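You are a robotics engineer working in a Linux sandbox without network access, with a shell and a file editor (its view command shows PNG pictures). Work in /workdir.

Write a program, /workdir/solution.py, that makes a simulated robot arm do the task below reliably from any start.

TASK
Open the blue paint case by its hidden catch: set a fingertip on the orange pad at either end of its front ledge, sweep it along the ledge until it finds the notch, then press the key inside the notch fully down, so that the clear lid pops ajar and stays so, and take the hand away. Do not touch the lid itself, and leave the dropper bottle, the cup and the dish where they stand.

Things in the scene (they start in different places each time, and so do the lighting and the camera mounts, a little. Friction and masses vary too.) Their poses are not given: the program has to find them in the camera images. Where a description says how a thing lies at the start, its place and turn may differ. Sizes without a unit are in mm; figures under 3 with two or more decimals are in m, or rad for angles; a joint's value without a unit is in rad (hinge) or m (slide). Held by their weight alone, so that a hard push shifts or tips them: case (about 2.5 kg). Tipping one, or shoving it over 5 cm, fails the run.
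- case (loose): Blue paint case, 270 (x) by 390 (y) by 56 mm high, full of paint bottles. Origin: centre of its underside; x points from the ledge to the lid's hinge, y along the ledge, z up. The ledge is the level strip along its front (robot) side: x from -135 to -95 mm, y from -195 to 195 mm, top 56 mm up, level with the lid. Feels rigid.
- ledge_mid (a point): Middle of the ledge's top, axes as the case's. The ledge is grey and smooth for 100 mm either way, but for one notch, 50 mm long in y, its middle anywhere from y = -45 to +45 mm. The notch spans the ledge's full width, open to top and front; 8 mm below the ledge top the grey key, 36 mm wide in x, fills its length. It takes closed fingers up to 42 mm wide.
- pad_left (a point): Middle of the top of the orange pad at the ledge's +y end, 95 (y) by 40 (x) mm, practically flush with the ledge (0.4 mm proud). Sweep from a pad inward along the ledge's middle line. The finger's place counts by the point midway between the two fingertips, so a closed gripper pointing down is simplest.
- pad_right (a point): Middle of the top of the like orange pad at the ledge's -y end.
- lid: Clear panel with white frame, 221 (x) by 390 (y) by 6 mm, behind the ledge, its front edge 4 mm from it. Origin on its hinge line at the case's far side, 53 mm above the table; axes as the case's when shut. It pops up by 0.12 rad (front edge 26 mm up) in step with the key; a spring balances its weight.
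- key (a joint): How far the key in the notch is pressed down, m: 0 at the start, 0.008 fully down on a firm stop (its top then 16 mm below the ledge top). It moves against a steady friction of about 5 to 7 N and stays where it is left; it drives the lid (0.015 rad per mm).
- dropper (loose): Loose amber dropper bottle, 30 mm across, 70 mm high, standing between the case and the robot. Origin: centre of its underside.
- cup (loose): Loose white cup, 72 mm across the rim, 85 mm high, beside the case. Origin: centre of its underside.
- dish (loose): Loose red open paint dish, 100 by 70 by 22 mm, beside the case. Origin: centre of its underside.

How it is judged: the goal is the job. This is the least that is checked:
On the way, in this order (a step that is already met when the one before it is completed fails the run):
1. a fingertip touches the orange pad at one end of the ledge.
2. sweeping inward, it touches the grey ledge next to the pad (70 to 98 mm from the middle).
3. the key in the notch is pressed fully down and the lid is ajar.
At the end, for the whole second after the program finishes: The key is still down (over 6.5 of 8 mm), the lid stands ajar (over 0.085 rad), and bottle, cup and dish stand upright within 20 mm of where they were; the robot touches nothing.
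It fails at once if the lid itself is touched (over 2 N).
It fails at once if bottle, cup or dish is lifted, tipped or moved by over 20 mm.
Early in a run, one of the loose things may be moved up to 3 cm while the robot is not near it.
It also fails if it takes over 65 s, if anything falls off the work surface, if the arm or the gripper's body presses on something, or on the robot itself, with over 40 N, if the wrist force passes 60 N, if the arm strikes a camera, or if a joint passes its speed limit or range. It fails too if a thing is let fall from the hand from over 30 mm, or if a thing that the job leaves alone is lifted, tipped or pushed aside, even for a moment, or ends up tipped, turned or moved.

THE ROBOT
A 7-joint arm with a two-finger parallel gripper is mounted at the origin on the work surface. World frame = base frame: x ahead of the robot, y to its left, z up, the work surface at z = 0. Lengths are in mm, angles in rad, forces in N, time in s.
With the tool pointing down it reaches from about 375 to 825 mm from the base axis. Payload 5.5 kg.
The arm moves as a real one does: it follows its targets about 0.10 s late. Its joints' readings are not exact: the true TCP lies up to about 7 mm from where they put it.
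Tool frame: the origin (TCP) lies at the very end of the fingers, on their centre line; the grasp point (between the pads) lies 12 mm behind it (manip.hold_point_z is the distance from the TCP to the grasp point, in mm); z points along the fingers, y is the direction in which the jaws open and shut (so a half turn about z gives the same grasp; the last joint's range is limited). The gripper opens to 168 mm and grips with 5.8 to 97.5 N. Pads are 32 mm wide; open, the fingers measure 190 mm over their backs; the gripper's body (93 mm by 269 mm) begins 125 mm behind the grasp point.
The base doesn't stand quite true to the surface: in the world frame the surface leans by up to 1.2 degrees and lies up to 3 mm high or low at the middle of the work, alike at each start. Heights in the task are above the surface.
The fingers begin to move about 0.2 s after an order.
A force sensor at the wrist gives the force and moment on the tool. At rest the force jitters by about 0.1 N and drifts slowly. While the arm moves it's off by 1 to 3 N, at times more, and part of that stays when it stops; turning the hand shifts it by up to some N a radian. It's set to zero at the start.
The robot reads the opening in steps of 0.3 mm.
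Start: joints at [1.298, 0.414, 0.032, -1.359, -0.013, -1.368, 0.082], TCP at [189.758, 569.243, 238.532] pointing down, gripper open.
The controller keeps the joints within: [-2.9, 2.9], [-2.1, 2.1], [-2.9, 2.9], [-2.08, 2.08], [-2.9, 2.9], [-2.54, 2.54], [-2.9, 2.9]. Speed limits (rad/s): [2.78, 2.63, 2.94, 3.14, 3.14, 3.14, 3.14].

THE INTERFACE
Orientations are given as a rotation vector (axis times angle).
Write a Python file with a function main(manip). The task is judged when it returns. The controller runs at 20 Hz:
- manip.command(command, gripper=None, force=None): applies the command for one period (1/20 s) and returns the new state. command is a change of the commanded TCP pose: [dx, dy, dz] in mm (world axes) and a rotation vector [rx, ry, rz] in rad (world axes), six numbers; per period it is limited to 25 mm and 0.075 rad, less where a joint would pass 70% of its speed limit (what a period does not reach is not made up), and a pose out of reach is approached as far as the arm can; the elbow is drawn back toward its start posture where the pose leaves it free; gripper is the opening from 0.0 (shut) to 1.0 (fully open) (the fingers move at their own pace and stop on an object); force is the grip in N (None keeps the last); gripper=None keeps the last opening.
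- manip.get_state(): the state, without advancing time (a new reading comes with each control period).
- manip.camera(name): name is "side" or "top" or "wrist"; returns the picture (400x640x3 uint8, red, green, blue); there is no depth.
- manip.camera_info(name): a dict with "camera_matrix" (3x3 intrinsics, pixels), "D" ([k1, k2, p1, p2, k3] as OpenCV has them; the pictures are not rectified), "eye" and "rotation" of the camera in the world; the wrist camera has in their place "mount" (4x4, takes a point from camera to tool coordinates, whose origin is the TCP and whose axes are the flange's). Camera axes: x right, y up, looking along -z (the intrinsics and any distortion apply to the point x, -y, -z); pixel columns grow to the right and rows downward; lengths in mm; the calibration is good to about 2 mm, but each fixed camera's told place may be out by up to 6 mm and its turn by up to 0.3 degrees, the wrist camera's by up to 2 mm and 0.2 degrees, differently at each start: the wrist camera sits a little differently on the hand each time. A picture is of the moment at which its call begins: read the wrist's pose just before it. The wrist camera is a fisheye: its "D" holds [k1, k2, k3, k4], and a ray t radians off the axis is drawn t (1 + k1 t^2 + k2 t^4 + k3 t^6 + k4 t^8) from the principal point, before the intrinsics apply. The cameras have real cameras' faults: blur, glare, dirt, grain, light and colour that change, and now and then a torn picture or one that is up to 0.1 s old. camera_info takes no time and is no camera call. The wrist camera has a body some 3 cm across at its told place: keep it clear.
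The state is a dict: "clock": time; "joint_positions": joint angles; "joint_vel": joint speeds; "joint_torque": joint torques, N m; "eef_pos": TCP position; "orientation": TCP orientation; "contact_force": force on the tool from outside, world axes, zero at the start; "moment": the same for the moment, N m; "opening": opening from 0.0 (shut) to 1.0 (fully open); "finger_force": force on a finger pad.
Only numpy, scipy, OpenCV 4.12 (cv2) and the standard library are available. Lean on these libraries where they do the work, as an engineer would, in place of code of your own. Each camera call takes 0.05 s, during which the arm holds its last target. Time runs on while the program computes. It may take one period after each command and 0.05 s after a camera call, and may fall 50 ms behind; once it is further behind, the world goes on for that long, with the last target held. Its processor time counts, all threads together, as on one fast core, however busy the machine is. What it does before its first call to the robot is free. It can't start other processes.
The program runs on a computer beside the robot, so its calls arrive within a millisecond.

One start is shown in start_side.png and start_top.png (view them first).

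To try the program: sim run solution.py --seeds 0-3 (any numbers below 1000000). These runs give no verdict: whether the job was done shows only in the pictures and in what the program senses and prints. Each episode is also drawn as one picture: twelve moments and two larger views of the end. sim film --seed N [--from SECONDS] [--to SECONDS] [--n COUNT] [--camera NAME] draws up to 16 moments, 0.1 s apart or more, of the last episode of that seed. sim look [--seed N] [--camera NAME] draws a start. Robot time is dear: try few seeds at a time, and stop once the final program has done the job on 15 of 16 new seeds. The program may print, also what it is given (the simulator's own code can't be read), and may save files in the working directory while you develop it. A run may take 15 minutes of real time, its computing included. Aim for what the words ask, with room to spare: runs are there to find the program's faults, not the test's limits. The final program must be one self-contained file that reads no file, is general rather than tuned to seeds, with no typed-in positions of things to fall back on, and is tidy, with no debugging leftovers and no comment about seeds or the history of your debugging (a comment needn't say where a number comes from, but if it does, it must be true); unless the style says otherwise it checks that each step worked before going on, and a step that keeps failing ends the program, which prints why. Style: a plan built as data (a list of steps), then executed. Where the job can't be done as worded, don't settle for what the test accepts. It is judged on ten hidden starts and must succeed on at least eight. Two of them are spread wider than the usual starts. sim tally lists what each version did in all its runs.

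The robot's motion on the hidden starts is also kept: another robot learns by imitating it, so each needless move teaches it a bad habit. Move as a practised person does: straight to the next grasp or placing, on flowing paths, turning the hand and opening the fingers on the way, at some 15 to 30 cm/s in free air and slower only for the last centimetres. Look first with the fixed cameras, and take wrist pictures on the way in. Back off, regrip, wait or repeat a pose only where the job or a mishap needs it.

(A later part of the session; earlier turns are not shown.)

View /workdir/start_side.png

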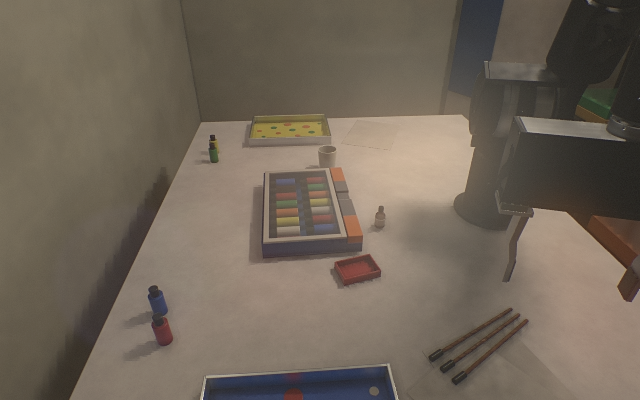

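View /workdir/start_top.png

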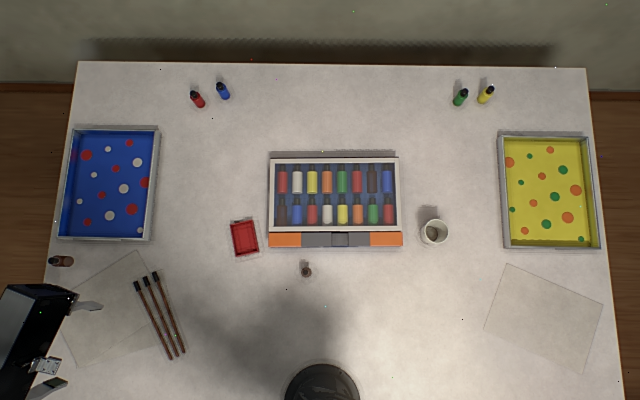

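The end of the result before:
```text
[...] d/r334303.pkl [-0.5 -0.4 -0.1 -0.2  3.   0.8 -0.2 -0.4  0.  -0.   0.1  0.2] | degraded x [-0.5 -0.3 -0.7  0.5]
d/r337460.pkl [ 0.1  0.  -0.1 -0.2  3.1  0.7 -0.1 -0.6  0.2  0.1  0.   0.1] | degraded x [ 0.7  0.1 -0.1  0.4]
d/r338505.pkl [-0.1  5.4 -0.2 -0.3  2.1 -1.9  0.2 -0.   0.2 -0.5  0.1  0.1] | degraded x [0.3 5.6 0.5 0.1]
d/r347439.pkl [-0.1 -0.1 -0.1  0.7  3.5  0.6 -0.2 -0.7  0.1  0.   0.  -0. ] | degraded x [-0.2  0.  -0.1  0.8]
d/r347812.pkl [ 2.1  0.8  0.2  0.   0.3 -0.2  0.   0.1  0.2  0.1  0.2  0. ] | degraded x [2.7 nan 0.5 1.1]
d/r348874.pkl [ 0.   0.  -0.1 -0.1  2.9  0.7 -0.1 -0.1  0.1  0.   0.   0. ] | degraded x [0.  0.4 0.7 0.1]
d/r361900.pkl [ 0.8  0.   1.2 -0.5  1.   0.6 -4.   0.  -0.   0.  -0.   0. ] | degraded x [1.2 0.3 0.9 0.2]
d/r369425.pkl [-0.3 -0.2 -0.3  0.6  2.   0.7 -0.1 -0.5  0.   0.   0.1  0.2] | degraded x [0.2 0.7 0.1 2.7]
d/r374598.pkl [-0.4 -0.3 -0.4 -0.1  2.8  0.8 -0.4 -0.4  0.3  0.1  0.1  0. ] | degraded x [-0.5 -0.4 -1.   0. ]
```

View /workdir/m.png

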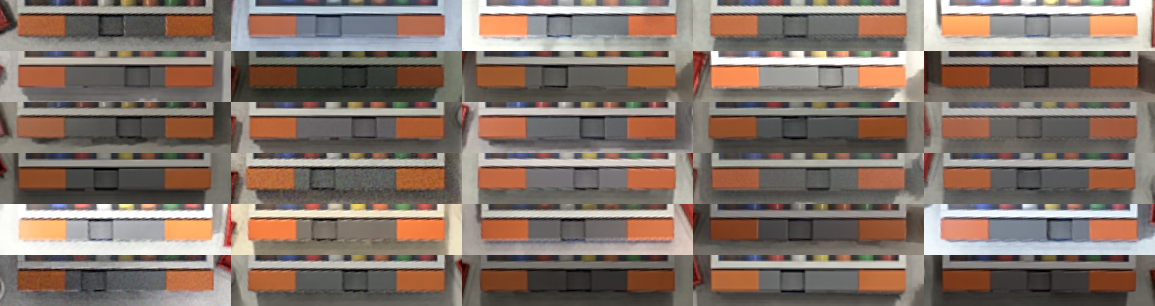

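```bash
cd /workdir; cat solution.py; cat solution.py wrap.py > dev.py; sim run dev.py --seeds 9-12 | tee o.txt | grep -v drawn; python3 show.py $(awk '/ log /{print $2}' o.txt)
```

View /workdir/w.png

```text
"""Open the paint case: touch an orange pad, sweep to the notch, press the key.

The cameras place the ledge; the notch and the key's stop are found by touch.
Lengths are in mm, angles in rad, forces in N, times in s.
"""
import cv2
import numpy as np
from scipy.interpolate import BPoly
from scipy.optimize import least_squares
from scipy.spatial.transform import Rotation

PERIOD = 0.05
ATTEMPTS = 3

# The case. Ledge frame: origin at the middle of the ledge's top, x to the lid.
LEDGE_HEIGHT, LEDGE_WIDTH = 56.0, 40.0
PAD_MIDDLE, PAD_LENGTH, PAD_PROUD = 147.5, 95.0, 0.4
PAD_INNER_END = PAD_MIDDLE - PAD_LENGTH / 2
NOTCH_LENGTH, NOTCH_RANGE = 50.0, 45.0
GREY_CHECKPOINT = 70.0  # the grey ledge must have been touched by this far from the middle
KEY_STOP_DEPTH = 16.0

# The shut fingers point down, their wide side across the ledge.
FINGER_WIDTH, FINGER_THICKNESS = 32.0, 22.0
GRIP_FORCE = 40.0
TRACK_X = -3.5  # just off the ledge's middle line, on the side away from the lid
HEEL = 0.04  # tilt onto the trailing edge, which drops cleanly off the notch's rim
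PLAY = (NOTCH_LENGTH - FINGER_THICKNESS) / 2  # room on either side of the fingers in the notch
SWEEP_END = -NOTCH_RANGE - PLAY

# The arm.
WRIST_HEIGHT = 444.0  # from the fingertips up to the wrist joint
WRIST_NEAREST = 435.0  # closer to the base axis than this, the elbow nears its limit
DRAW_PER_SWEEP = 0.2  # least approach of the wrist to the base, per mm of sweep
DRAW_PER_DESCENT = 1.5  # the same per mm of descent
START_DROOP = 0.5  # at the start the TCP hangs this far below its commanded place

# The work surface in the base frame, calibrated by touch: z = level + lean . (x, y).
SURFACE_LEVEL, SURFACE_LEAN = -5.8, np.array([0.0144, -0.0179])

# Contact.
TOUCHING = 0.9  # a smaller load may be the force sensor's error
LOAD_GAIN = 0.02  # mm of rise per period for each N of excess load


class StepFailed(Exception):
    """A step did not have its effect."""


# ---------------------------------------------------------------- seeing

def ledge_z(point):
    """Height of a ledge's top at this place on the work surface."""
    return SURFACE_LEVEL + SURFACE_LEAN @ point[:2] + LEDGE_HEIGHT


class Ledge:
    """The ledge frame, from its pose: x, y, z, yaw and roll."""

    def __init__(self, pose):
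        self.pose = np.array(pose, float)
        self.yaw = self.pose[3]
        self.axes = Rotation.from_euler("ZX", self.pose[3:]).as_matrix()

    @classmethod
    def standing_at(cls, point, yaw):
        """The ledge of a case that stands flat on the work surface."""
        return cls([*point[:2], ledge_z(point), yaw, SURFACE_LEAN @ [-np.sin(yaw), np.cos(yaw)]])

    def to_world(self, points):
        return np.asarray(points) @ self.axes.T + self.pose[:3]

    def to_local(self, points):
        return (np.asarray(points) - self.pose[:3]) @ self.axes


class View:
    """A picture and the pose of the camera that took it."""

    def __init__(self, image, info, state):
        self.image, self.K, self.D = image, info["camera_matrix"], info["D"]
        if "mount" in info:
            tool = Rotation.from_rotvec(state["orientation"]).as_matrix()
            axes = tool @ info["mount"][:3, :3]
            self.eye = state["eef_pos"] + tool @ info["mount"][:3, 3]
            self.project = cv2.fisheye.projectPoints
        else:
            axes = Rotation.from_rotvec(info["rotation"]).as_matrix()
            self.eye = info["eye"]
            self.project = cv2.projectPoints
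        self.axes = axes * [1, -1, -1]

    def colours(self, points):
        """Red, green and blue seen at a 2-D array of world points."""
        rays = ((points - self.eye) @ self.axes).reshape(-1, 1, 3)
        pixels = self.project(rays, np.zeros(3), np.zeros(3), self.K, self.D)[0]
        pixels = pixels.reshape(points.shape[:2] + (2,)).astype(np.float32)
        return cv2.split(cv2.remap(self.image, pixels, None, cv2.INTER_LINEAR).astype(np.float32))


def grid(half_x, half_y, cell):
    """Points of the plane z = 0, one cell apart and centred on the origin."""
    x, y = (cell * np.arange(-(h // cell), h // cell + 1) for h in (half_x, half_y))
    return np.stack(np.broadcast_arrays(x[:, None], y[None], 0.0), axis=-1)


def match_pads(view, around, span, turns, cell=4.0):
    """Rough ledge: the best match of the two orange pads within `span` of `around`."""
    pad_end = PAD_MIDDLE + PAD_LENGTH / 2
    half = np.array([LEDGE_WIDTH + pad_end * np.sin(np.abs(turns).max()), pad_end + 16])
    area, patch = grid(*(half + span), cell), grid(*half, cell)
    red, green, blue = view.colours(around.to_world(area))
    orange = np.clip(np.minimum(red - green, green - blue) / (red + 20), 0, 0.25)
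    matches = []
    for turn in turns:
        x, y, _ = np.abs(Ledge([0, 0, 0, turn, 0]).to_local(patch)).transpose(2, 0, 1)
        inside = np.minimum(LEDGE_WIDTH / 2 - x, PAD_LENGTH / 2 - np.abs(y - PAD_MIDDLE))
        pads, rim = inside > 0, (inside <= 0) & (inside > -12)
        kernel = (pads / pads.sum() - rim / rim.sum()).astype(np.float32)
        _, score, _, (col, row) = cv2.minMaxLoc(cv2.matchTemplate(orange, kernel, cv2.TM_CCORR))
        matches.append((score, turn, row + len(x) // 2, col + x.shape[1] // 2))
    _, turn, row, col = max(matches)
    return Ledge.standing_at(around.to_world(area[row, col]), around.yaw + turn)


def pad_outlines():
    """Points on both pads' edges, and their outward normals, in the ledge frame."""
    points, normals = [], []
    for middle in (PAD_MIDDLE, -PAD_MIDDLE):
        for side in (1, -1):
            for along in np.linspace(-0.42, 0.42, 10):
                points.append([side * LEDGE_WIDTH / 2, middle + along * PAD_LENGTH, 0])
                normals.append([side, 0, 0])
            for along in np.linspace(-0.32, 0.32, 6):
                points.append([along * LEDGE_WIDTH, middle + side * PAD_LENGTH / 2, 0])
                normals.append([0, side, 0])
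    return np.array(points), np.array(normals)


def fit_pads(view, ledge, height_doubt):
    """Refine a rough ledge on the pads' edges; None unless both pads bear it out."""
    points, normals = pad_outlines()
    offsets = np.arange(-14.0, 15.0)
    profiles = points[:, None] + offsets[:, None] * normals[:, None]
    red, _, blue = view.colours(ledge.to_world(profiles))
    fall = -np.gradient(cv2.GaussianBlur(red - blue, (7, 1), 1.2), axis=1)
    peak = offsets[fall.argmax(axis=1)]
    weight = np.clip(fall, 1e-6, None) ** 2 * (np.abs(offsets - peak[:, None]) <= 4)
    edge = weight @ offsets / weight.sum(axis=1)
    clear = fall.max(axis=1) > max(1.5, 0.3 * np.median(fall.max(axis=1)))
    rays = ledge.to_world(points + edge[:, None] * normals) - view.eye

    def misses(guess):
        """Edge errors on the ledge's plane; guess is the pose and the colour's bleed."""
        frame = Ledge(guess[:5])
        eye, directions = frame.to_local(view.eye), rays @ frame.axes
        hits = eye - directions * eye[2] / directions[:, 2:]
        return ((hits - points) * normals).sum(axis=1) - guess[5]

    def residuals(guess):
        change = guess[:5] - ledge.pose
        priors = [change[2] / height_doubt, change[4] / 0.008, guess[5]]
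        return np.r_[np.arcsinh(misses(guess)[clear] / 0.7), priors]  # outliers count little

    fit = least_squares(residuals, [*ledge.pose, 0], x_scale=[1, 1, 1, 0.005, 0.005, 1],
                        ftol=1e-4, max_nfev=25)
    agree = clear & (np.abs(misses(fit.x)) < 2.0)
    if agree.reshape(2, -1).mean(axis=1).min() < 0.5:
        return None
    return Ledge.standing_at(fit.x[:2], fit.x[3])


# ---------------------------------------------------------------- moving

def sag(attitude):
    """How far the tilted fingertips' lowest corner hangs below the TCP."""
    return np.abs(attitude.as_matrix()[2, :2]) @ [FINGER_WIDTH / 2, FINGER_THICKNESS / 2]


class Track:
    """The fingers' line on the ledge; `along` counts from the middle toward the chosen pad.

    Shoulder and elbow stick when they stop or reverse, which jolts the fingertips by a
    millimetre or more. So the hand leans a few degrees away from the robot and rights
    itself as it sweeps and sinks: the wrist then draws nearer to the base all the way.
    """

    def __init__(self, ledge, side):
        self.ledge, self.side = ledge, side
        self.axes = Ledge([0, 0, 0, ledge.yaw, 0]).axes * [1, side, 1]
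        x, self.foot, _ = -ledge.pose[:3] @ self.axes  # the base axis, seen from the ledge
        self.distance = TRACK_X - x

    def along(self, point):
        return (point - self.ledge.pose[:3]) @ self.axes[:, 1]

    def top(self, along):
        """Expected height of the ledge's top."""
        return ledge_z(self.ledge.to_world([0, self.side * along, 0]))

    def pose(self, along, z):
        """TCP position and attitude that put the fingertips' lowest corner at height z."""
        places = np.array([SWEEP_END, along])
        at_end, here = np.maximum(self.foot + DRAW_PER_SWEEP * self.distance - places, 0) ** 2
        for_sweep = (at_end - here) / (2 * self.distance)
        for_reach = max(WRIST_NEAREST - np.hypot(self.distance, SWEEP_END - self.foot), 0)
        for_descent = DRAW_PER_DESCENT * (z - self.top(along) + KEY_STOP_DEPTH)
        lean_at_stop = (for_sweep + for_reach) / WRIST_HEIGHT
        lean = lean_at_stop + for_descent / WRIST_HEIGHT
        attitude = Rotation.from_euler("ZYX", [self.ledge.yaw, lean, np.pi - self.side * HEEL])
        across = TRACK_X - 20 * lean_at_stop  # leaning fingers need more room from the risen lid
        position = self.ledge.pose[:3] + self.axes @ [across, along, 0]
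        position[2] = z + sag(attitude)
        return position, attitude


class Job:
    """The robot, its commanded pose, and what is known of the case so far."""

    def __init__(self, manip):
        self.manip = manip
        self.state = manip.get_state()
        self.target = self.state["eef_pos"] + np.array([0, 0, START_DROOP])
        self.attitude = Rotation.from_rotvec(self.state["orientation"])
        self.force_zero = np.zeros(3)
        self.track = None
        self.sightings = []
        self.place = None  # commanded place on the track: along and z
        self.glide = 0.0  # speed along the track, handed from one step to the next
        self.surface_z = None
        self.notch = None

    @property
    def force(self):
        """Force on the fingers: toward the lid, against the sweep, and up."""
        return (self.state["contact_force"] - self.force_zero) @ self.track.axes

    @property
    def load(self):
        """How hard the sliding fingertips bear on the ledge: their drag about equals their push."""
        return self.force[1:].mean()

    @property
    def along(self):
        return self.track.along(self.state["eef_pos"])

    @property
    def tip_z(self):
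        return self.state["eef_pos"][2] - sag(Rotation.from_rotvec(self.state["orientation"]))

    def move_to(self, target, attitude):
        """Command a pose for one period, fingers shut."""
        turn = (attitude * self.attitude.inv()).as_rotvec()
        self.state = self.manip.command([*(target - self.target), *turn],
                                        gripper=0.0, force=GRIP_FORCE)
        self.target, self.attitude = np.array(target), attitude

    def slide(self, speed, rise):
        """One period on the track: ease toward `speed` inward, and go up by `rise`."""
        self.glide += np.clip(speed - self.glide, -12, 8)
        self.place = self.place + [-self.glide * PERIOD, rise]
        self.move_to(*self.track.pose(*self.place))

    def view(self, camera):
        state = self.manip.get_state()
        return View(self.manip.camera(camera), self.manip.camera_info(camera), state)

    def glance(self):
        """Update the track from a wrist picture; the median outvotes a stale one."""
        view = self.view("wrist")
        rough = match_pads(view, self.track.ledge, span=56, turns=np.linspace(-0.16, 0.16, 9))
        seen = fit_pads(view, rough, height_doubt=2.0)
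        if seen is not None:
            self.sightings.append(seen.pose)
            self.track = Track(Ledge(np.median(self.sightings[-3:], axis=0)), self.track.side)


def ease(share):
    """Smooth rise from 0 to 1."""
    share = np.clip(share, 0.0, 1.0)
    return share * share * (3 - 2 * share)


# ---------------------------------------------------------------- steps

def find_case(job, cameras):
    """Place the ledge with a fixed camera, and choose the pad to start from."""
    table = Ledge.standing_at(np.array([550, 0]), yaw=0.0)
    for camera in cameras:
        view = job.view(camera)
        rough = match_pads(view, table, span=(220, 280), turns=np.linspace(-0.7, 0.7, 29), cell=6.0)
        ledge = fit_pads(view, rough, height_doubt=0.5)
        if ledge is not None:
            # The left pad is nearer the hand; the right serves if that sweep would lead outward.
            left = Track(ledge, side=1)
            job.track = left if left.foot < 75 else Track(ledge, side=-1)
            return
    raise StepFailed("the fixed cameras do not show both orange pads")


def reach_pad(job, along, height, speed, end_speed, look_at):
    """Arc over the loose things and down to just above the pad, looking on the way."""
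    def aim():
        job.place = np.array([along, job.track.top(along) + height])
        return job.track.pose(*job.place)

    job.sightings, job.glide = [], 0.0
    start, start_attitude, first_aim = job.target, job.attitude, aim()[0]
    knots = [start, start + [0.5, 0.5, 0] * (first_aim - start), first_aim + [0, 0, 130], first_aim]
    curve = BPoly(np.array(knots)[:, None], [0, 1])(np.linspace(0, 1, 200))
    arc = np.r_[0, np.cumsum(np.linalg.norm(np.diff(curve, axis=0), axis=1))]
    looks, done, pace, shift, periods = list(look_at), 0.0, 0.0, np.zeros(3), 1.0
    while done < arc[-1]:
        left = arc[-1] - done
        look = bool(looks) and left < looks[0] and periods == 1.0
        # A picture costs a period: the commands before and after it each make up half.
        dt = PERIOD * (1.5 if look else periods)
        pace = min(pace + 700 * dt, speed, np.sqrt(500 * left) + end_speed, 5 * left + end_speed)
        done = min(done + pace * dt, arc[-1])
        position, attitude = aim()
        shift += 0.3 * (position - first_aim - shift)
        turn = (attitude * start_attitude.inv()).as_rotvec()
        job.move_to([np.interp(done, arc, axis) for axis in curve.T] + shift,
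                    Rotation.from_rotvec(turn * ease(done / (arc[-1] - 30))) * start_attitude)
        periods = 1.5 if look else 1.0
        if look:
            looks.pop(0)
            job.glance()
    for _ in range(8):
        if len(job.sightings) >= 3:
            return
        job.glance()
    raise StepFailed("the wrist camera does not show both orange pads")


def touch_pad(job, speed, end_speed, glide, touch_load):
    """Settle on the pad, already gliding inward so that no joint stands still."""
    free_readings, felt = [], 0
    while felt < 2:
        height = job.place[1] - job.track.top(job.along)
        if height < -12:
            raise StepFailed("no pad under the fingers")
        if felt:
            rise = max(job.tip_z - 0.1 - job.place[1], 0)  # take back the command's lead
        else:
            free_readings.append(job.state["contact_force"])
            job.force_zero = np.median(free_readings[-12:], axis=0)
            rise = -np.clip(4 * height, end_speed, speed) * PERIOD
        room = job.along - PAD_INNER_END - FINGER_THICKNESS / 2
        job.slide(np.clip(3 * room, 0, glide), rise)
        felt = felt + 1 if job.load > touch_load or job.force[2] > 2 * touch_load else 0
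    if abs(job.along - PAD_MIDDLE) > PAD_LENGTH / 2 - 4 or height > 7:
        raise StepFailed("the fingers met something that is not the pad")
    job.surface_z = job.tip_z


def sweep_to_notch(job, speed, load):
    """Slide inward until the fingertips sink into the notch.

    The load is kept light: the fingertips grip well, and some 6 N drag the case along.
    """
    off_pad = PAD_INNER_END - FINGER_THICKNESS / 2  # here the trailing edge leaves the pad
    slope = job.track.top(0) - job.track.top(1)
    last_touch, felt_grey = job.along, False
    adrift = 0  # periods since the ledge was last felt
    pad_step = PAD_PROUD  # what is left of the step down from the pad
    while job.along > SWEEP_END:
        near_notch = job.along < NOTCH_RANGE + PLAY + 8
        sunk = job.surface_z - job.tip_z if near_notch else 0.0
        felt = job.load > TOUCHING * (2 if near_notch and adrift > 1 else 1) and sunk < 0.7
        adrift = 0 if felt else adrift + 1
        if felt:
            last_touch, job.surface_z = job.along, job.tip_z
            felt_grey |= GREY_CHECKPOINT + 2 < job.along < off_pad - 3
        if job.along < GREY_CHECKPOINT and not felt_grey:
            raise StepFailed("the fingers lost the ledge next to the pad")
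        if np.abs(job.force).max() > 35:
            raise StepFailed("the fingers caught on the ledge")

        pace = speed
        if near_notch and adrift > 3:  # perhaps over the notch: slow down to its middle
            job.notch = last_touch - PLAY - 1
            if sunk > 1.1:
                return
            pace = np.clip(5 * (job.place[0] - job.notch), 3, speed)

        rise = slope * job.glide * PERIOD + LOAD_GAIN * (job.load - load)
        if job.place[0] < off_pad + 2:
            rise, pad_step = rise - 0.6 * pad_step, 0.4 * pad_step
        if adrift > 1:  # feel for the ledge, from where it last was and ever faster
            rise -= 0.3 * max(job.place[1] - job.surface_z, 0) + min(0.01 * (adrift - 2) ** 2, 0.6)
        job.slide(pace, rise)
    raise StepFailed("no notch felt along the ledge")


def press_key(job, speed, end_speed, stop_force):
    """Go down the middle of the notch until the key meets its stop."""
    pace = 10.0
    while job.force[2] < stop_force:
        if job.surface_z - job.place[1] > KEY_STOP_DEPTH + 8:
            raise StepFailed("no stop felt under the key")
        depth = job.surface_z - job.tip_z
        pace = min(pace + 5, np.clip(4 * (KEY_STOP_DEPTH - 1.5 - depth), end_speed, speed))
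        job.slide(4 * (job.place[0] - job.notch), -pace * PERIOD)
    depth = job.surface_z - job.tip_z
    if depth < KEY_STOP_DEPTH - 1.2:
        raise StepFailed(f"the fingers stopped only {depth:.1f} mm below the ledge's top")
    print(f"key on its stop: {job.force[2]:.0f} N at {depth:.1f} mm below the ledge's top")


def lift(job, height, duration):
    """Raise the hand straight up; the first 3 mm come at once, to shed any load."""
    start = job.target
    for share in np.linspace(0, 1, round(duration / PERIOD) + 1)[1:]:
        job.move_to(start + [0, 0, 3 + height * ease(share)], job.attitude)


def withdraw(job, height, duration):
    """Take the hand out of the notch and above the lid's raised edge."""
    lift(job, height, duration)
    if job.tip_z - job.surface_z < height / 2:
        raise StepFailed("the hand did not come clear of the case")


# Each entry: the step, its settings, and the step to go back to if it fails.
PLAN = [
    (find_case, dict(cameras=["top", "top", "side"]), find_case),
    (reach_pad, dict(along=PAD_MIDDLE + 20, height=10, speed=280, end_speed=15,
                     look_at=[150, 80, 40, 20]), reach_pad),
    (touch_pad, dict(speed=15, end_speed=3.5, glide=22, touch_load=1.4), reach_pad),
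    (sweep_to_notch, dict(speed=45, load=2.3), reach_pad),
    (press_key, dict(speed=22, end_speed=5, stop_force=15), reach_pad),
    (withdraw, dict(height=90, duration=0.8), withdraw),
]


def main(manip):
    job = Job(manip)
    steps = [entry[0] for entry in PLAN]
    index = failures = 0
    while index < len(PLAN):
        step, settings, fallback = PLAN[index]
        try:
            step(job, **settings)
            index += 1
        except StepFailed as failure:
            print(f"{step.__name__} failed: {failure}")
            if fallback is reach_pad:
                lift(job, height=60, duration=0.6)
            failures += 1
            if failures == ATTEMPTS:
                print("giving up")
                return
            index = steps.index(fallback)
    print("the case is open")
seed 9: ran (12.3 s)
  peaks (forces smoothed over 0.04 s; joint_speed as a share of its limit): {'wrist_N': 16.72, 'joint_speed': 0.24}
  printed:
    key on its stop: 17 N at 16.3 mm below the ledge's top
    the case is open
    log 347812
seed 10: ran (10.9 s)
  peaks (forces smoothed over 0.04 s; joint_speed as a share of its limit): {'wrist_N': 16.5, 'joint_speed': 0.22}
  printed:
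    key on its stop: 16 N at 15.8 mm below the ledge's top
    the case is open
    log 374236
seed 11: ran (11.1 s)
  peaks (forces smoothed over 0.04 s; joint_speed as a share of its limit): {'wrist_N': 15.94, 'joint_speed': 0.18}
  printed:
    key on its stop: 16 N at 16.0 mm below the ledge's top
    the case is open
    log 344390
seed 12: ran (10.85 s)
  peaks (forces smoothed over 0.04 s; joint_speed as a share of its limit): {'wrist_N': 18.65, 'joint_speed': 0.2}
  printed:
    key on its stop: 19 N at 15.9 mm below the ledge's top
    the case is open
    log 357068
4 run
347812 ledge [521.37 -15.6   57.99   7.33  -1.12] top-wrist [1.5  2.83] n 4 foot 82 moved [2.06 1.13 0.12] q4 -1.81
    land [  -3.64 -143.12    1.62] sweep Fz mean 1.9 max 3.1 contact 0.94 press |Fxy| [1.64 5.67] notch -21.277092412400364 bias [-0.14  0.4   0.03]
374236 ledge [477.57 -75.11  58.42  -8.47  -0.89] top-wrist [-7.4  -4.24] n 4 foot 4 moved [-2.06 -1.71  0.22] q4 -1.87
    land [ -4.44 145.09   1.95] sweep Fz mean 2.1 max 4.7 contact 0.94 press |Fxy| [2.62 6.39] notch -1.7636044756707907 bias [-0.24 -0.24  0.28]
344390 ledge [474.68  48.54  56.16 -11.37  -0.84] top-wrist [-11.34  -2.46] n 4 foot -141 moved [-1.48 -0.83  0.05] q4 -1.93
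    land [ -3.2  147.42   1.53] sweep Fz mean 1.8 max 4.6 contact 0.92 press |Fxy| [2.1  6.45] notch -26.443273613770003 bias [ 0.02 -0.4   0.06]
357068 ledge [447.06  -9.87  56.81  -7.62  -0.91] top-wrist [-7.11  0.65] n 4 foot -50 moved [-1.43 -0.72  0.09] q4 -1.97
    land [ -3.65 147.38   1.82] sweep Fz mean 2.0 max 4.7 contact 0.91 press |Fxy| [2.74 6.39] notch -12.161789187040783 bias [ 0.22 -0.43  0.37]
```

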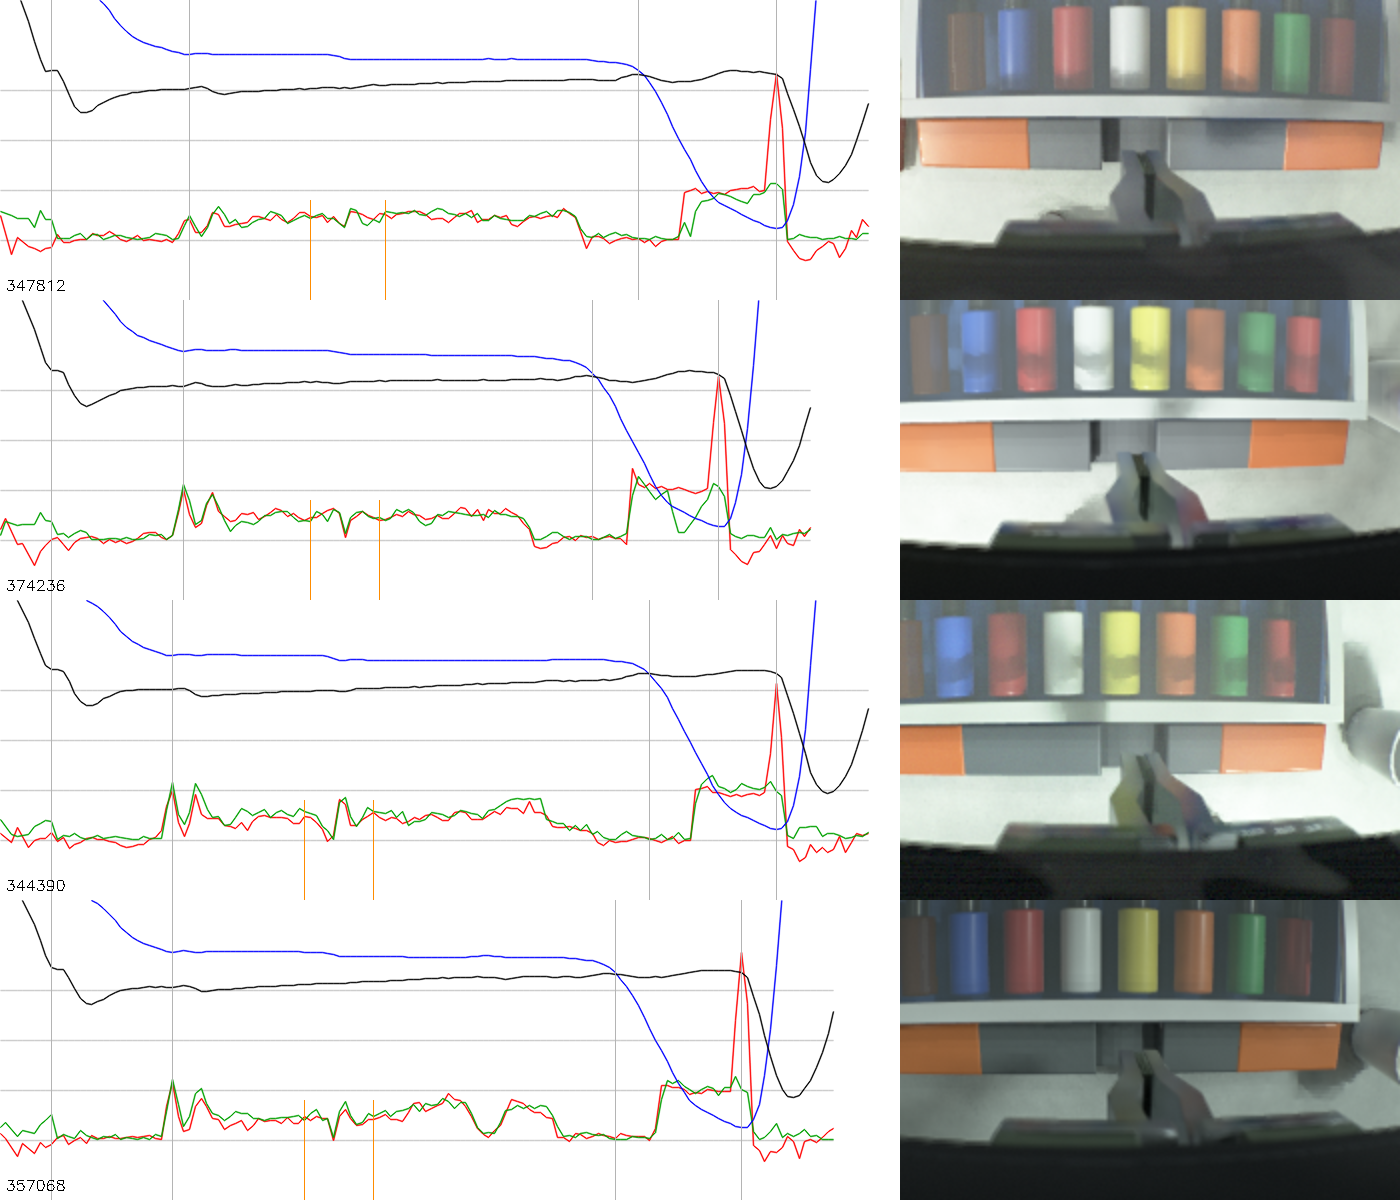

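```bash
cd /workdir; python3 - <<'E'
s=open('solution.py').read()
def r(a,b):
    global s
    assert s.count(a)==1,a
    s=s.replace(a,b)
r("TRACK_X = -3.5","TRACK_X = -4.5")
r("        felt = felt + 1 if job.load > touch_load or job.force[2] > 2 * touch_load else 0\n","""        least = touch_load * (1 if height < 5 else 3)  # the force errs more while the arm brakes
        felt = felt + 1 if max(job.load, job.force[2] / 2) > least else 0
""")
r("How hard the sliding fingertips bear on the ledge: their drag about equals their push.","How hard the sliding fingertips bear on the ledge: the mean of drag and push.")
r("    table = Ledge.standing_at(np.array([550, 0]), yaw=0.0)\n","    table = Ledge.standing_at(SEARCH_CENTRE, yaw=0.0)\n")
r("span=(220, 280)","span=SEARCH_SPAN")
r("\n# Contact.\n","SEARCH_CENTRE, SEARCH_SPAN = np.array([550, 0]), np.array([220, 280])  # the part searched\n\n# Contact.\n")
r("            # The left pad is nearer the hand; the right serves if that sweep would lead outward.\n","            # The left pad is nearer the hand, but a sweep away from the base needs much lean.\n")
open('solution.py','w').write(s)
E
cat > mont.py <<'E'
import sys,cv2,numpy as np
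rows=[]
for f in sys.argv[1:]:
    a=cv2.imread(f);z=lambda b:cv2.resize(b,(420,300),interpolation=cv2.INTER_CUBIC)
    rows.append(np.hstack([z(a[70:200,70:252]),z(a[520:650,970:1152]),z(a[740:980,130:490])]));cv2.putText(rows[-1],f[5:],(5,15),0,.5,(0,0,255))
cv2.imwrite('m.png',np.vstack(rows))
E
sim run solution.py --seeds 100-103 | tee o.txt | grep -v drawn; python3 mont.py $(grep -o 'pics/film.*png' o.txt)
```

View /workdir/m.png

```text
seed 100: ran (9.8 s)
  peaks (forces smoothed over 0.04 s; joint_speed as a share of its limit): {'wrist_N': 16.04, 'joint_speed': 0.19}
  printed:
    key on its stop: 16 N at 16.0 mm below the ledge's top
    the case is open
seed 101: ran (11.6 s)
  peaks (forces smoothed over 0.04 s; joint_speed as a share of its limit): {'wrist_N': 17.06, 'joint_speed': 0.26}
  printed:
    key on its stop: 16 N at 16.4 mm below the ledge's top
    the case is open
seed 102: ran (10.35 s)
  peaks (forces smoothed over 0.04 s; joint_speed as a share of its limit): {'wrist_N': 18.95, 'joint_speed': 0.22}
  printed:
    key on its stop: 18 N at 15.9 mm below the ledge's top
    the case is open
seed 103: ran (12.45 s)
  peaks (forces smoothed over 0.04 s; joint_speed as a share of its limit): {'wrist_N': 16.29, 'joint_speed': 0.28}
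  printed:
    key on its stop: 16 N at 16.3 mm below the ledge's top
    the case is open
4 run
```

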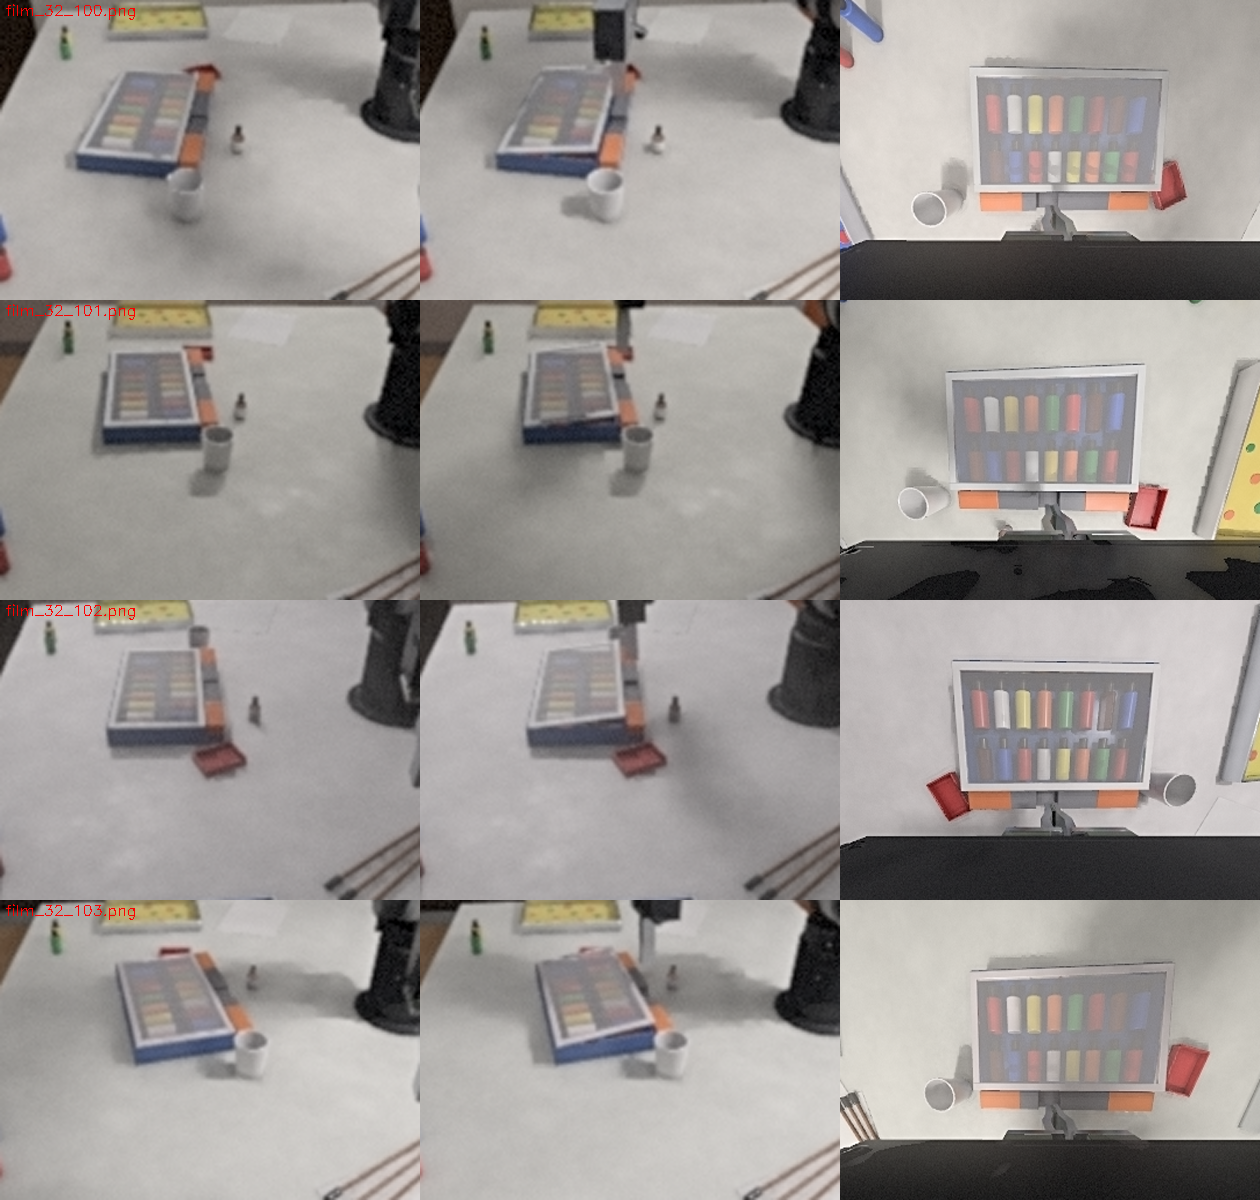

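```bash
cd /workdir; sim run solution.py --seeds 104-109 | tee o.txt | grep -v drawn; python3 mont.py $(grep -o 'pics/film.*png' o.txt)
```

View /workdir/m.png

```text
seed 104: ran (10.55 s)
  peaks (forces smoothed over 0.04 s; joint_speed as a share of its limit): {'wrist_N': 15.92, 'joint_speed': 0.19}
  printed:
    key on its stop: 16 N at 15.8 mm below the ledge's top
    the case is open
seed 105: ran (10.75 s)
  peaks (forces smoothed over 0.04 s; joint_speed as a share of its limit): {'wrist_N': 17.4, 'joint_speed': 0.19}
  printed:
    key on its stop: 18 N at 15.8 mm below the ledge's top
    the case is open
seed 106: ran (9.9 s)
  peaks (forces smoothed over 0.04 s; joint_speed as a share of its limit): {'wrist_N': 16.9, 'joint_speed': 0.21}
  printed:
    key on its stop: 16 N at 16.0 mm below the ledge's top
    the case is open
seed 107: ran (11.7 s)
  peaks (forces smoothed over 0.04 s; joint_speed as a share of its limit): {'wrist_N': 17.44, 'joint_speed': 0.29}
  printed:
    key on its stop: 17 N at 16.3 mm below the ledge's top
    the case is open
seed 108: ran (10.9 s)
  peaks (forces smoothed over 0.04 s; joint_speed as a share of its limit): {'wrist_N': 15.88, 'joint_speed': 0.18}
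  printed:
    key on its stop: 17 N at 15.8 mm below the ledge's top
    the case is open
seed 109: ran (9.95 s)
  peaks (forces smoothed over 0.04 s; joint_speed as a share of its limit): {'wrist_N': 20.48, 'joint_speed': 0.18}
  printed:
    key on its stop: 21 N at 15.7 mm below the ledge's top
    the case is open
6 run
```

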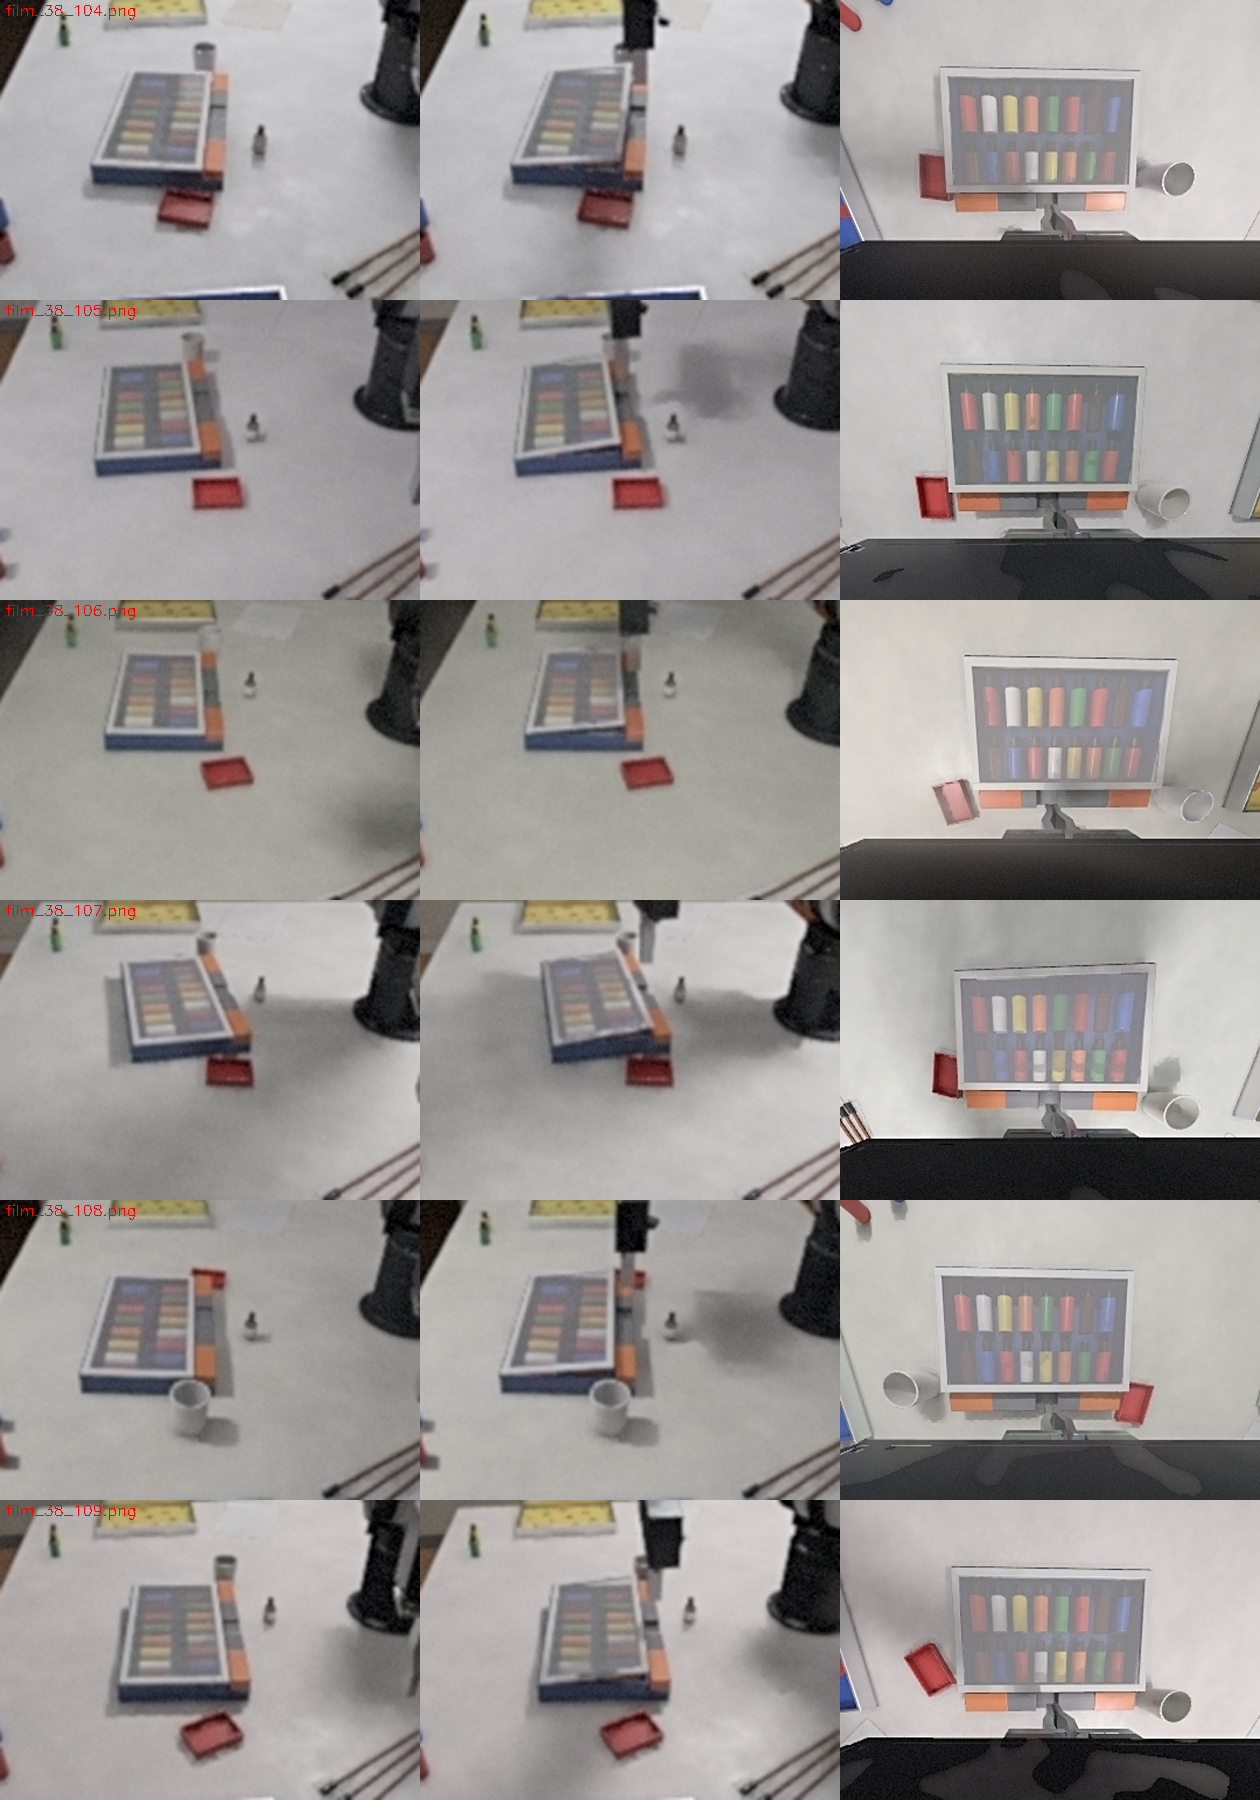

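```bash
cd /workdir; sim run solution.py --seeds 110-115 | tee o.txt | grep -v drawn; python3 mont.py $(grep -o 'pics/film.*png' o.txt); sim tally | tail -25
```

View /workdir/m.png

```text
seed 110: ran (11.0 s)
  peaks (forces smoothed over 0.04 s; joint_speed as a share of its limit): {'wrist_N': 16.31, 'joint_speed': 0.19}
  printed:
    key on its stop: 16 N at 15.8 mm below the ledge's top
    the case is open
seed 111: ran (12.5 s)
  peaks (forces smoothed over 0.04 s; joint_speed as a share of its limit): {'wrist_N': 17.08, 'joint_speed': 0.31}
  printed:
    key on its stop: 16 N at 16.3 mm below the ledge's top
    the case is open
seed 112: ran (11.3 s)
  peaks (forces smoothed over 0.04 s; joint_speed as a share of its limit): {'wrist_N': 16.16, 'joint_speed': 0.19}
  printed:
    key on its stop: 16 N at 15.9 mm below the ledge's top
    the case is open
seed 113: ran (10.3 s)
  peaks (forces smoothed over 0.04 s; joint_speed as a share of its limit): {'wrist_N': 17.45, 'joint_speed': 0.17}
  printed:
    key on its stop: 18 N at 15.9 mm below the ledge's top
    the case is open
seed 114: ran (12.05 s)
  peaks (forces smoothed over 0.04 s; joint_speed as a share of its limit): {'wrist_N': 16.27, 'joint_speed': 0.28}
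  printed:
    key on its stop: 16 N at 16.3 mm below the ledge's top
    the case is open
seed 115: ran (11.25 s)
  peaks (forces smoothed over 0.04 s; joint_speed as a share of its limit): {'wrist_N': 16.13, 'joint_speed': 0.17}
  printed:
    key on its stop: 15 N at 15.7 mm below the ledge's top
    the case is open
6 run
version 1, probe.py: 2 runs, on seeds 0-1; peak wrist force 0 N, highest fall 0 mm, largest shift of a thing to be left alone 0 mm
version 2, dev.py: 1 runs, on seeds 1; peak wrist force 60 N, highest fall 0 mm, largest shift of a thing to be left alone 0 mm
version 3, dev.py: 1 runs, on seeds 1; peak wrist force 51 N, highest fall 0 mm, largest shift of a thing to be left alone 0 mm
version 4, dev.py: 2 runs, on seeds 1-2; peak wrist force 30 N, highest fall 0 mm, largest shift of a thing to be left alone 99 mm
version 5, dev.py: 2 runs, on seeds 1-2; peak wrist force 20 N, highest fall 0 mm, largest shift of a thing to be left alone 0 mm
version 6, dev.py: 4 runs, on seeds 3-6; peak wrist force 19 N, highest fall 0 mm, largest shift of a thing to be left alone 0 mm
version 7, dev.py: 4 runs, on seeds 5-8; peak wrist force 21 N, highest fall 0 mm, largest shift of a thing to be left alone 0 mm
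version 8, dev.py: 4 runs, on seeds 6-9; peak wrist force 20 N, highest fall 0 mm, largest shift of a thing to be left alone 0 mm
version 9, dev.py: 4 runs, on seeds 6-9; peak wrist force 18 N, highest fall 0 mm, largest shift of a thing to be left alone 0 mm
version 10, dev.py: 4 runs, on seeds 9-12; peak wrist force 19 N, highest fall 0 mm, largest shift of a thing to be left alone 0 mm
version 11, solution.py as it stands: 16 runs, on seeds 100-115; peak wrist force 20 N, highest fall 0 mm, largest shift of a thing to be left alone 0 mm
```

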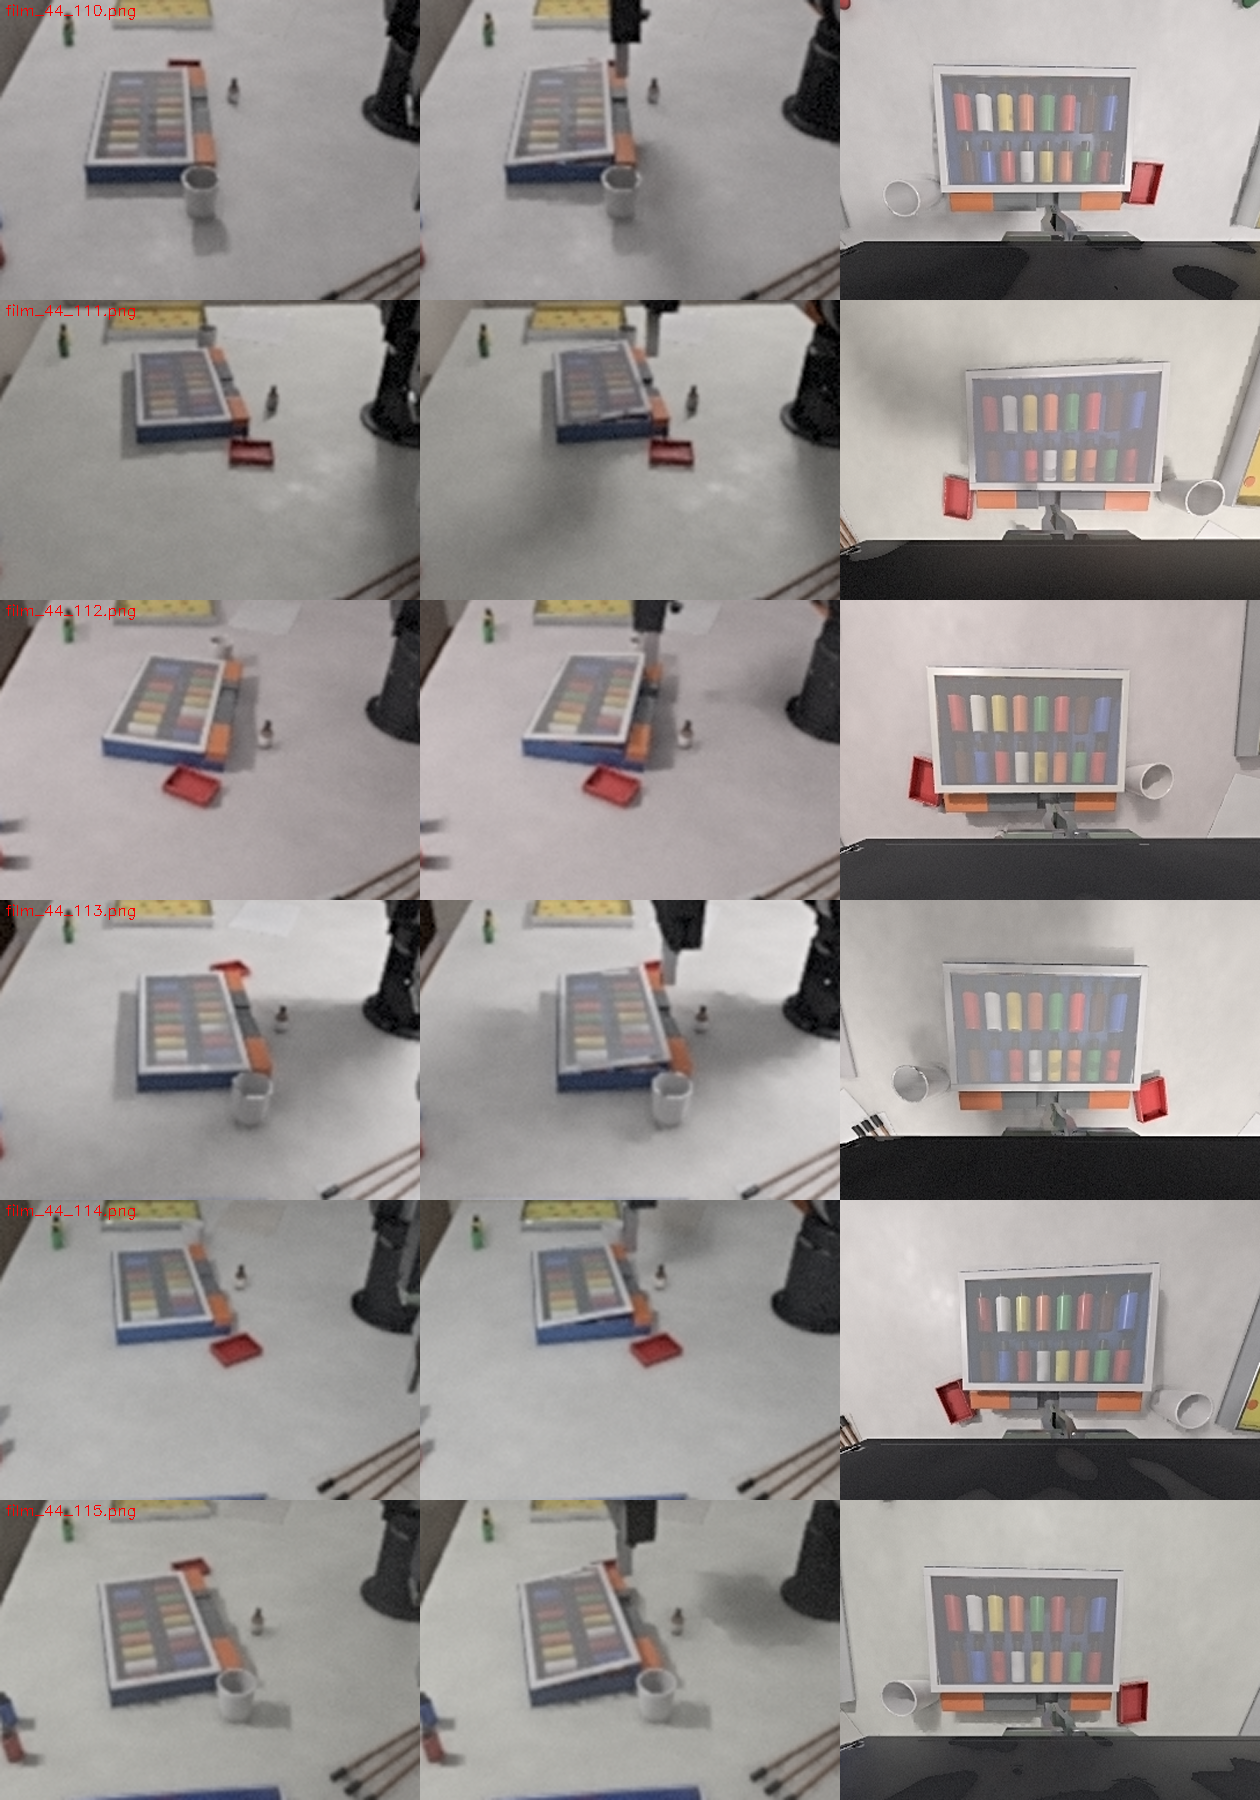

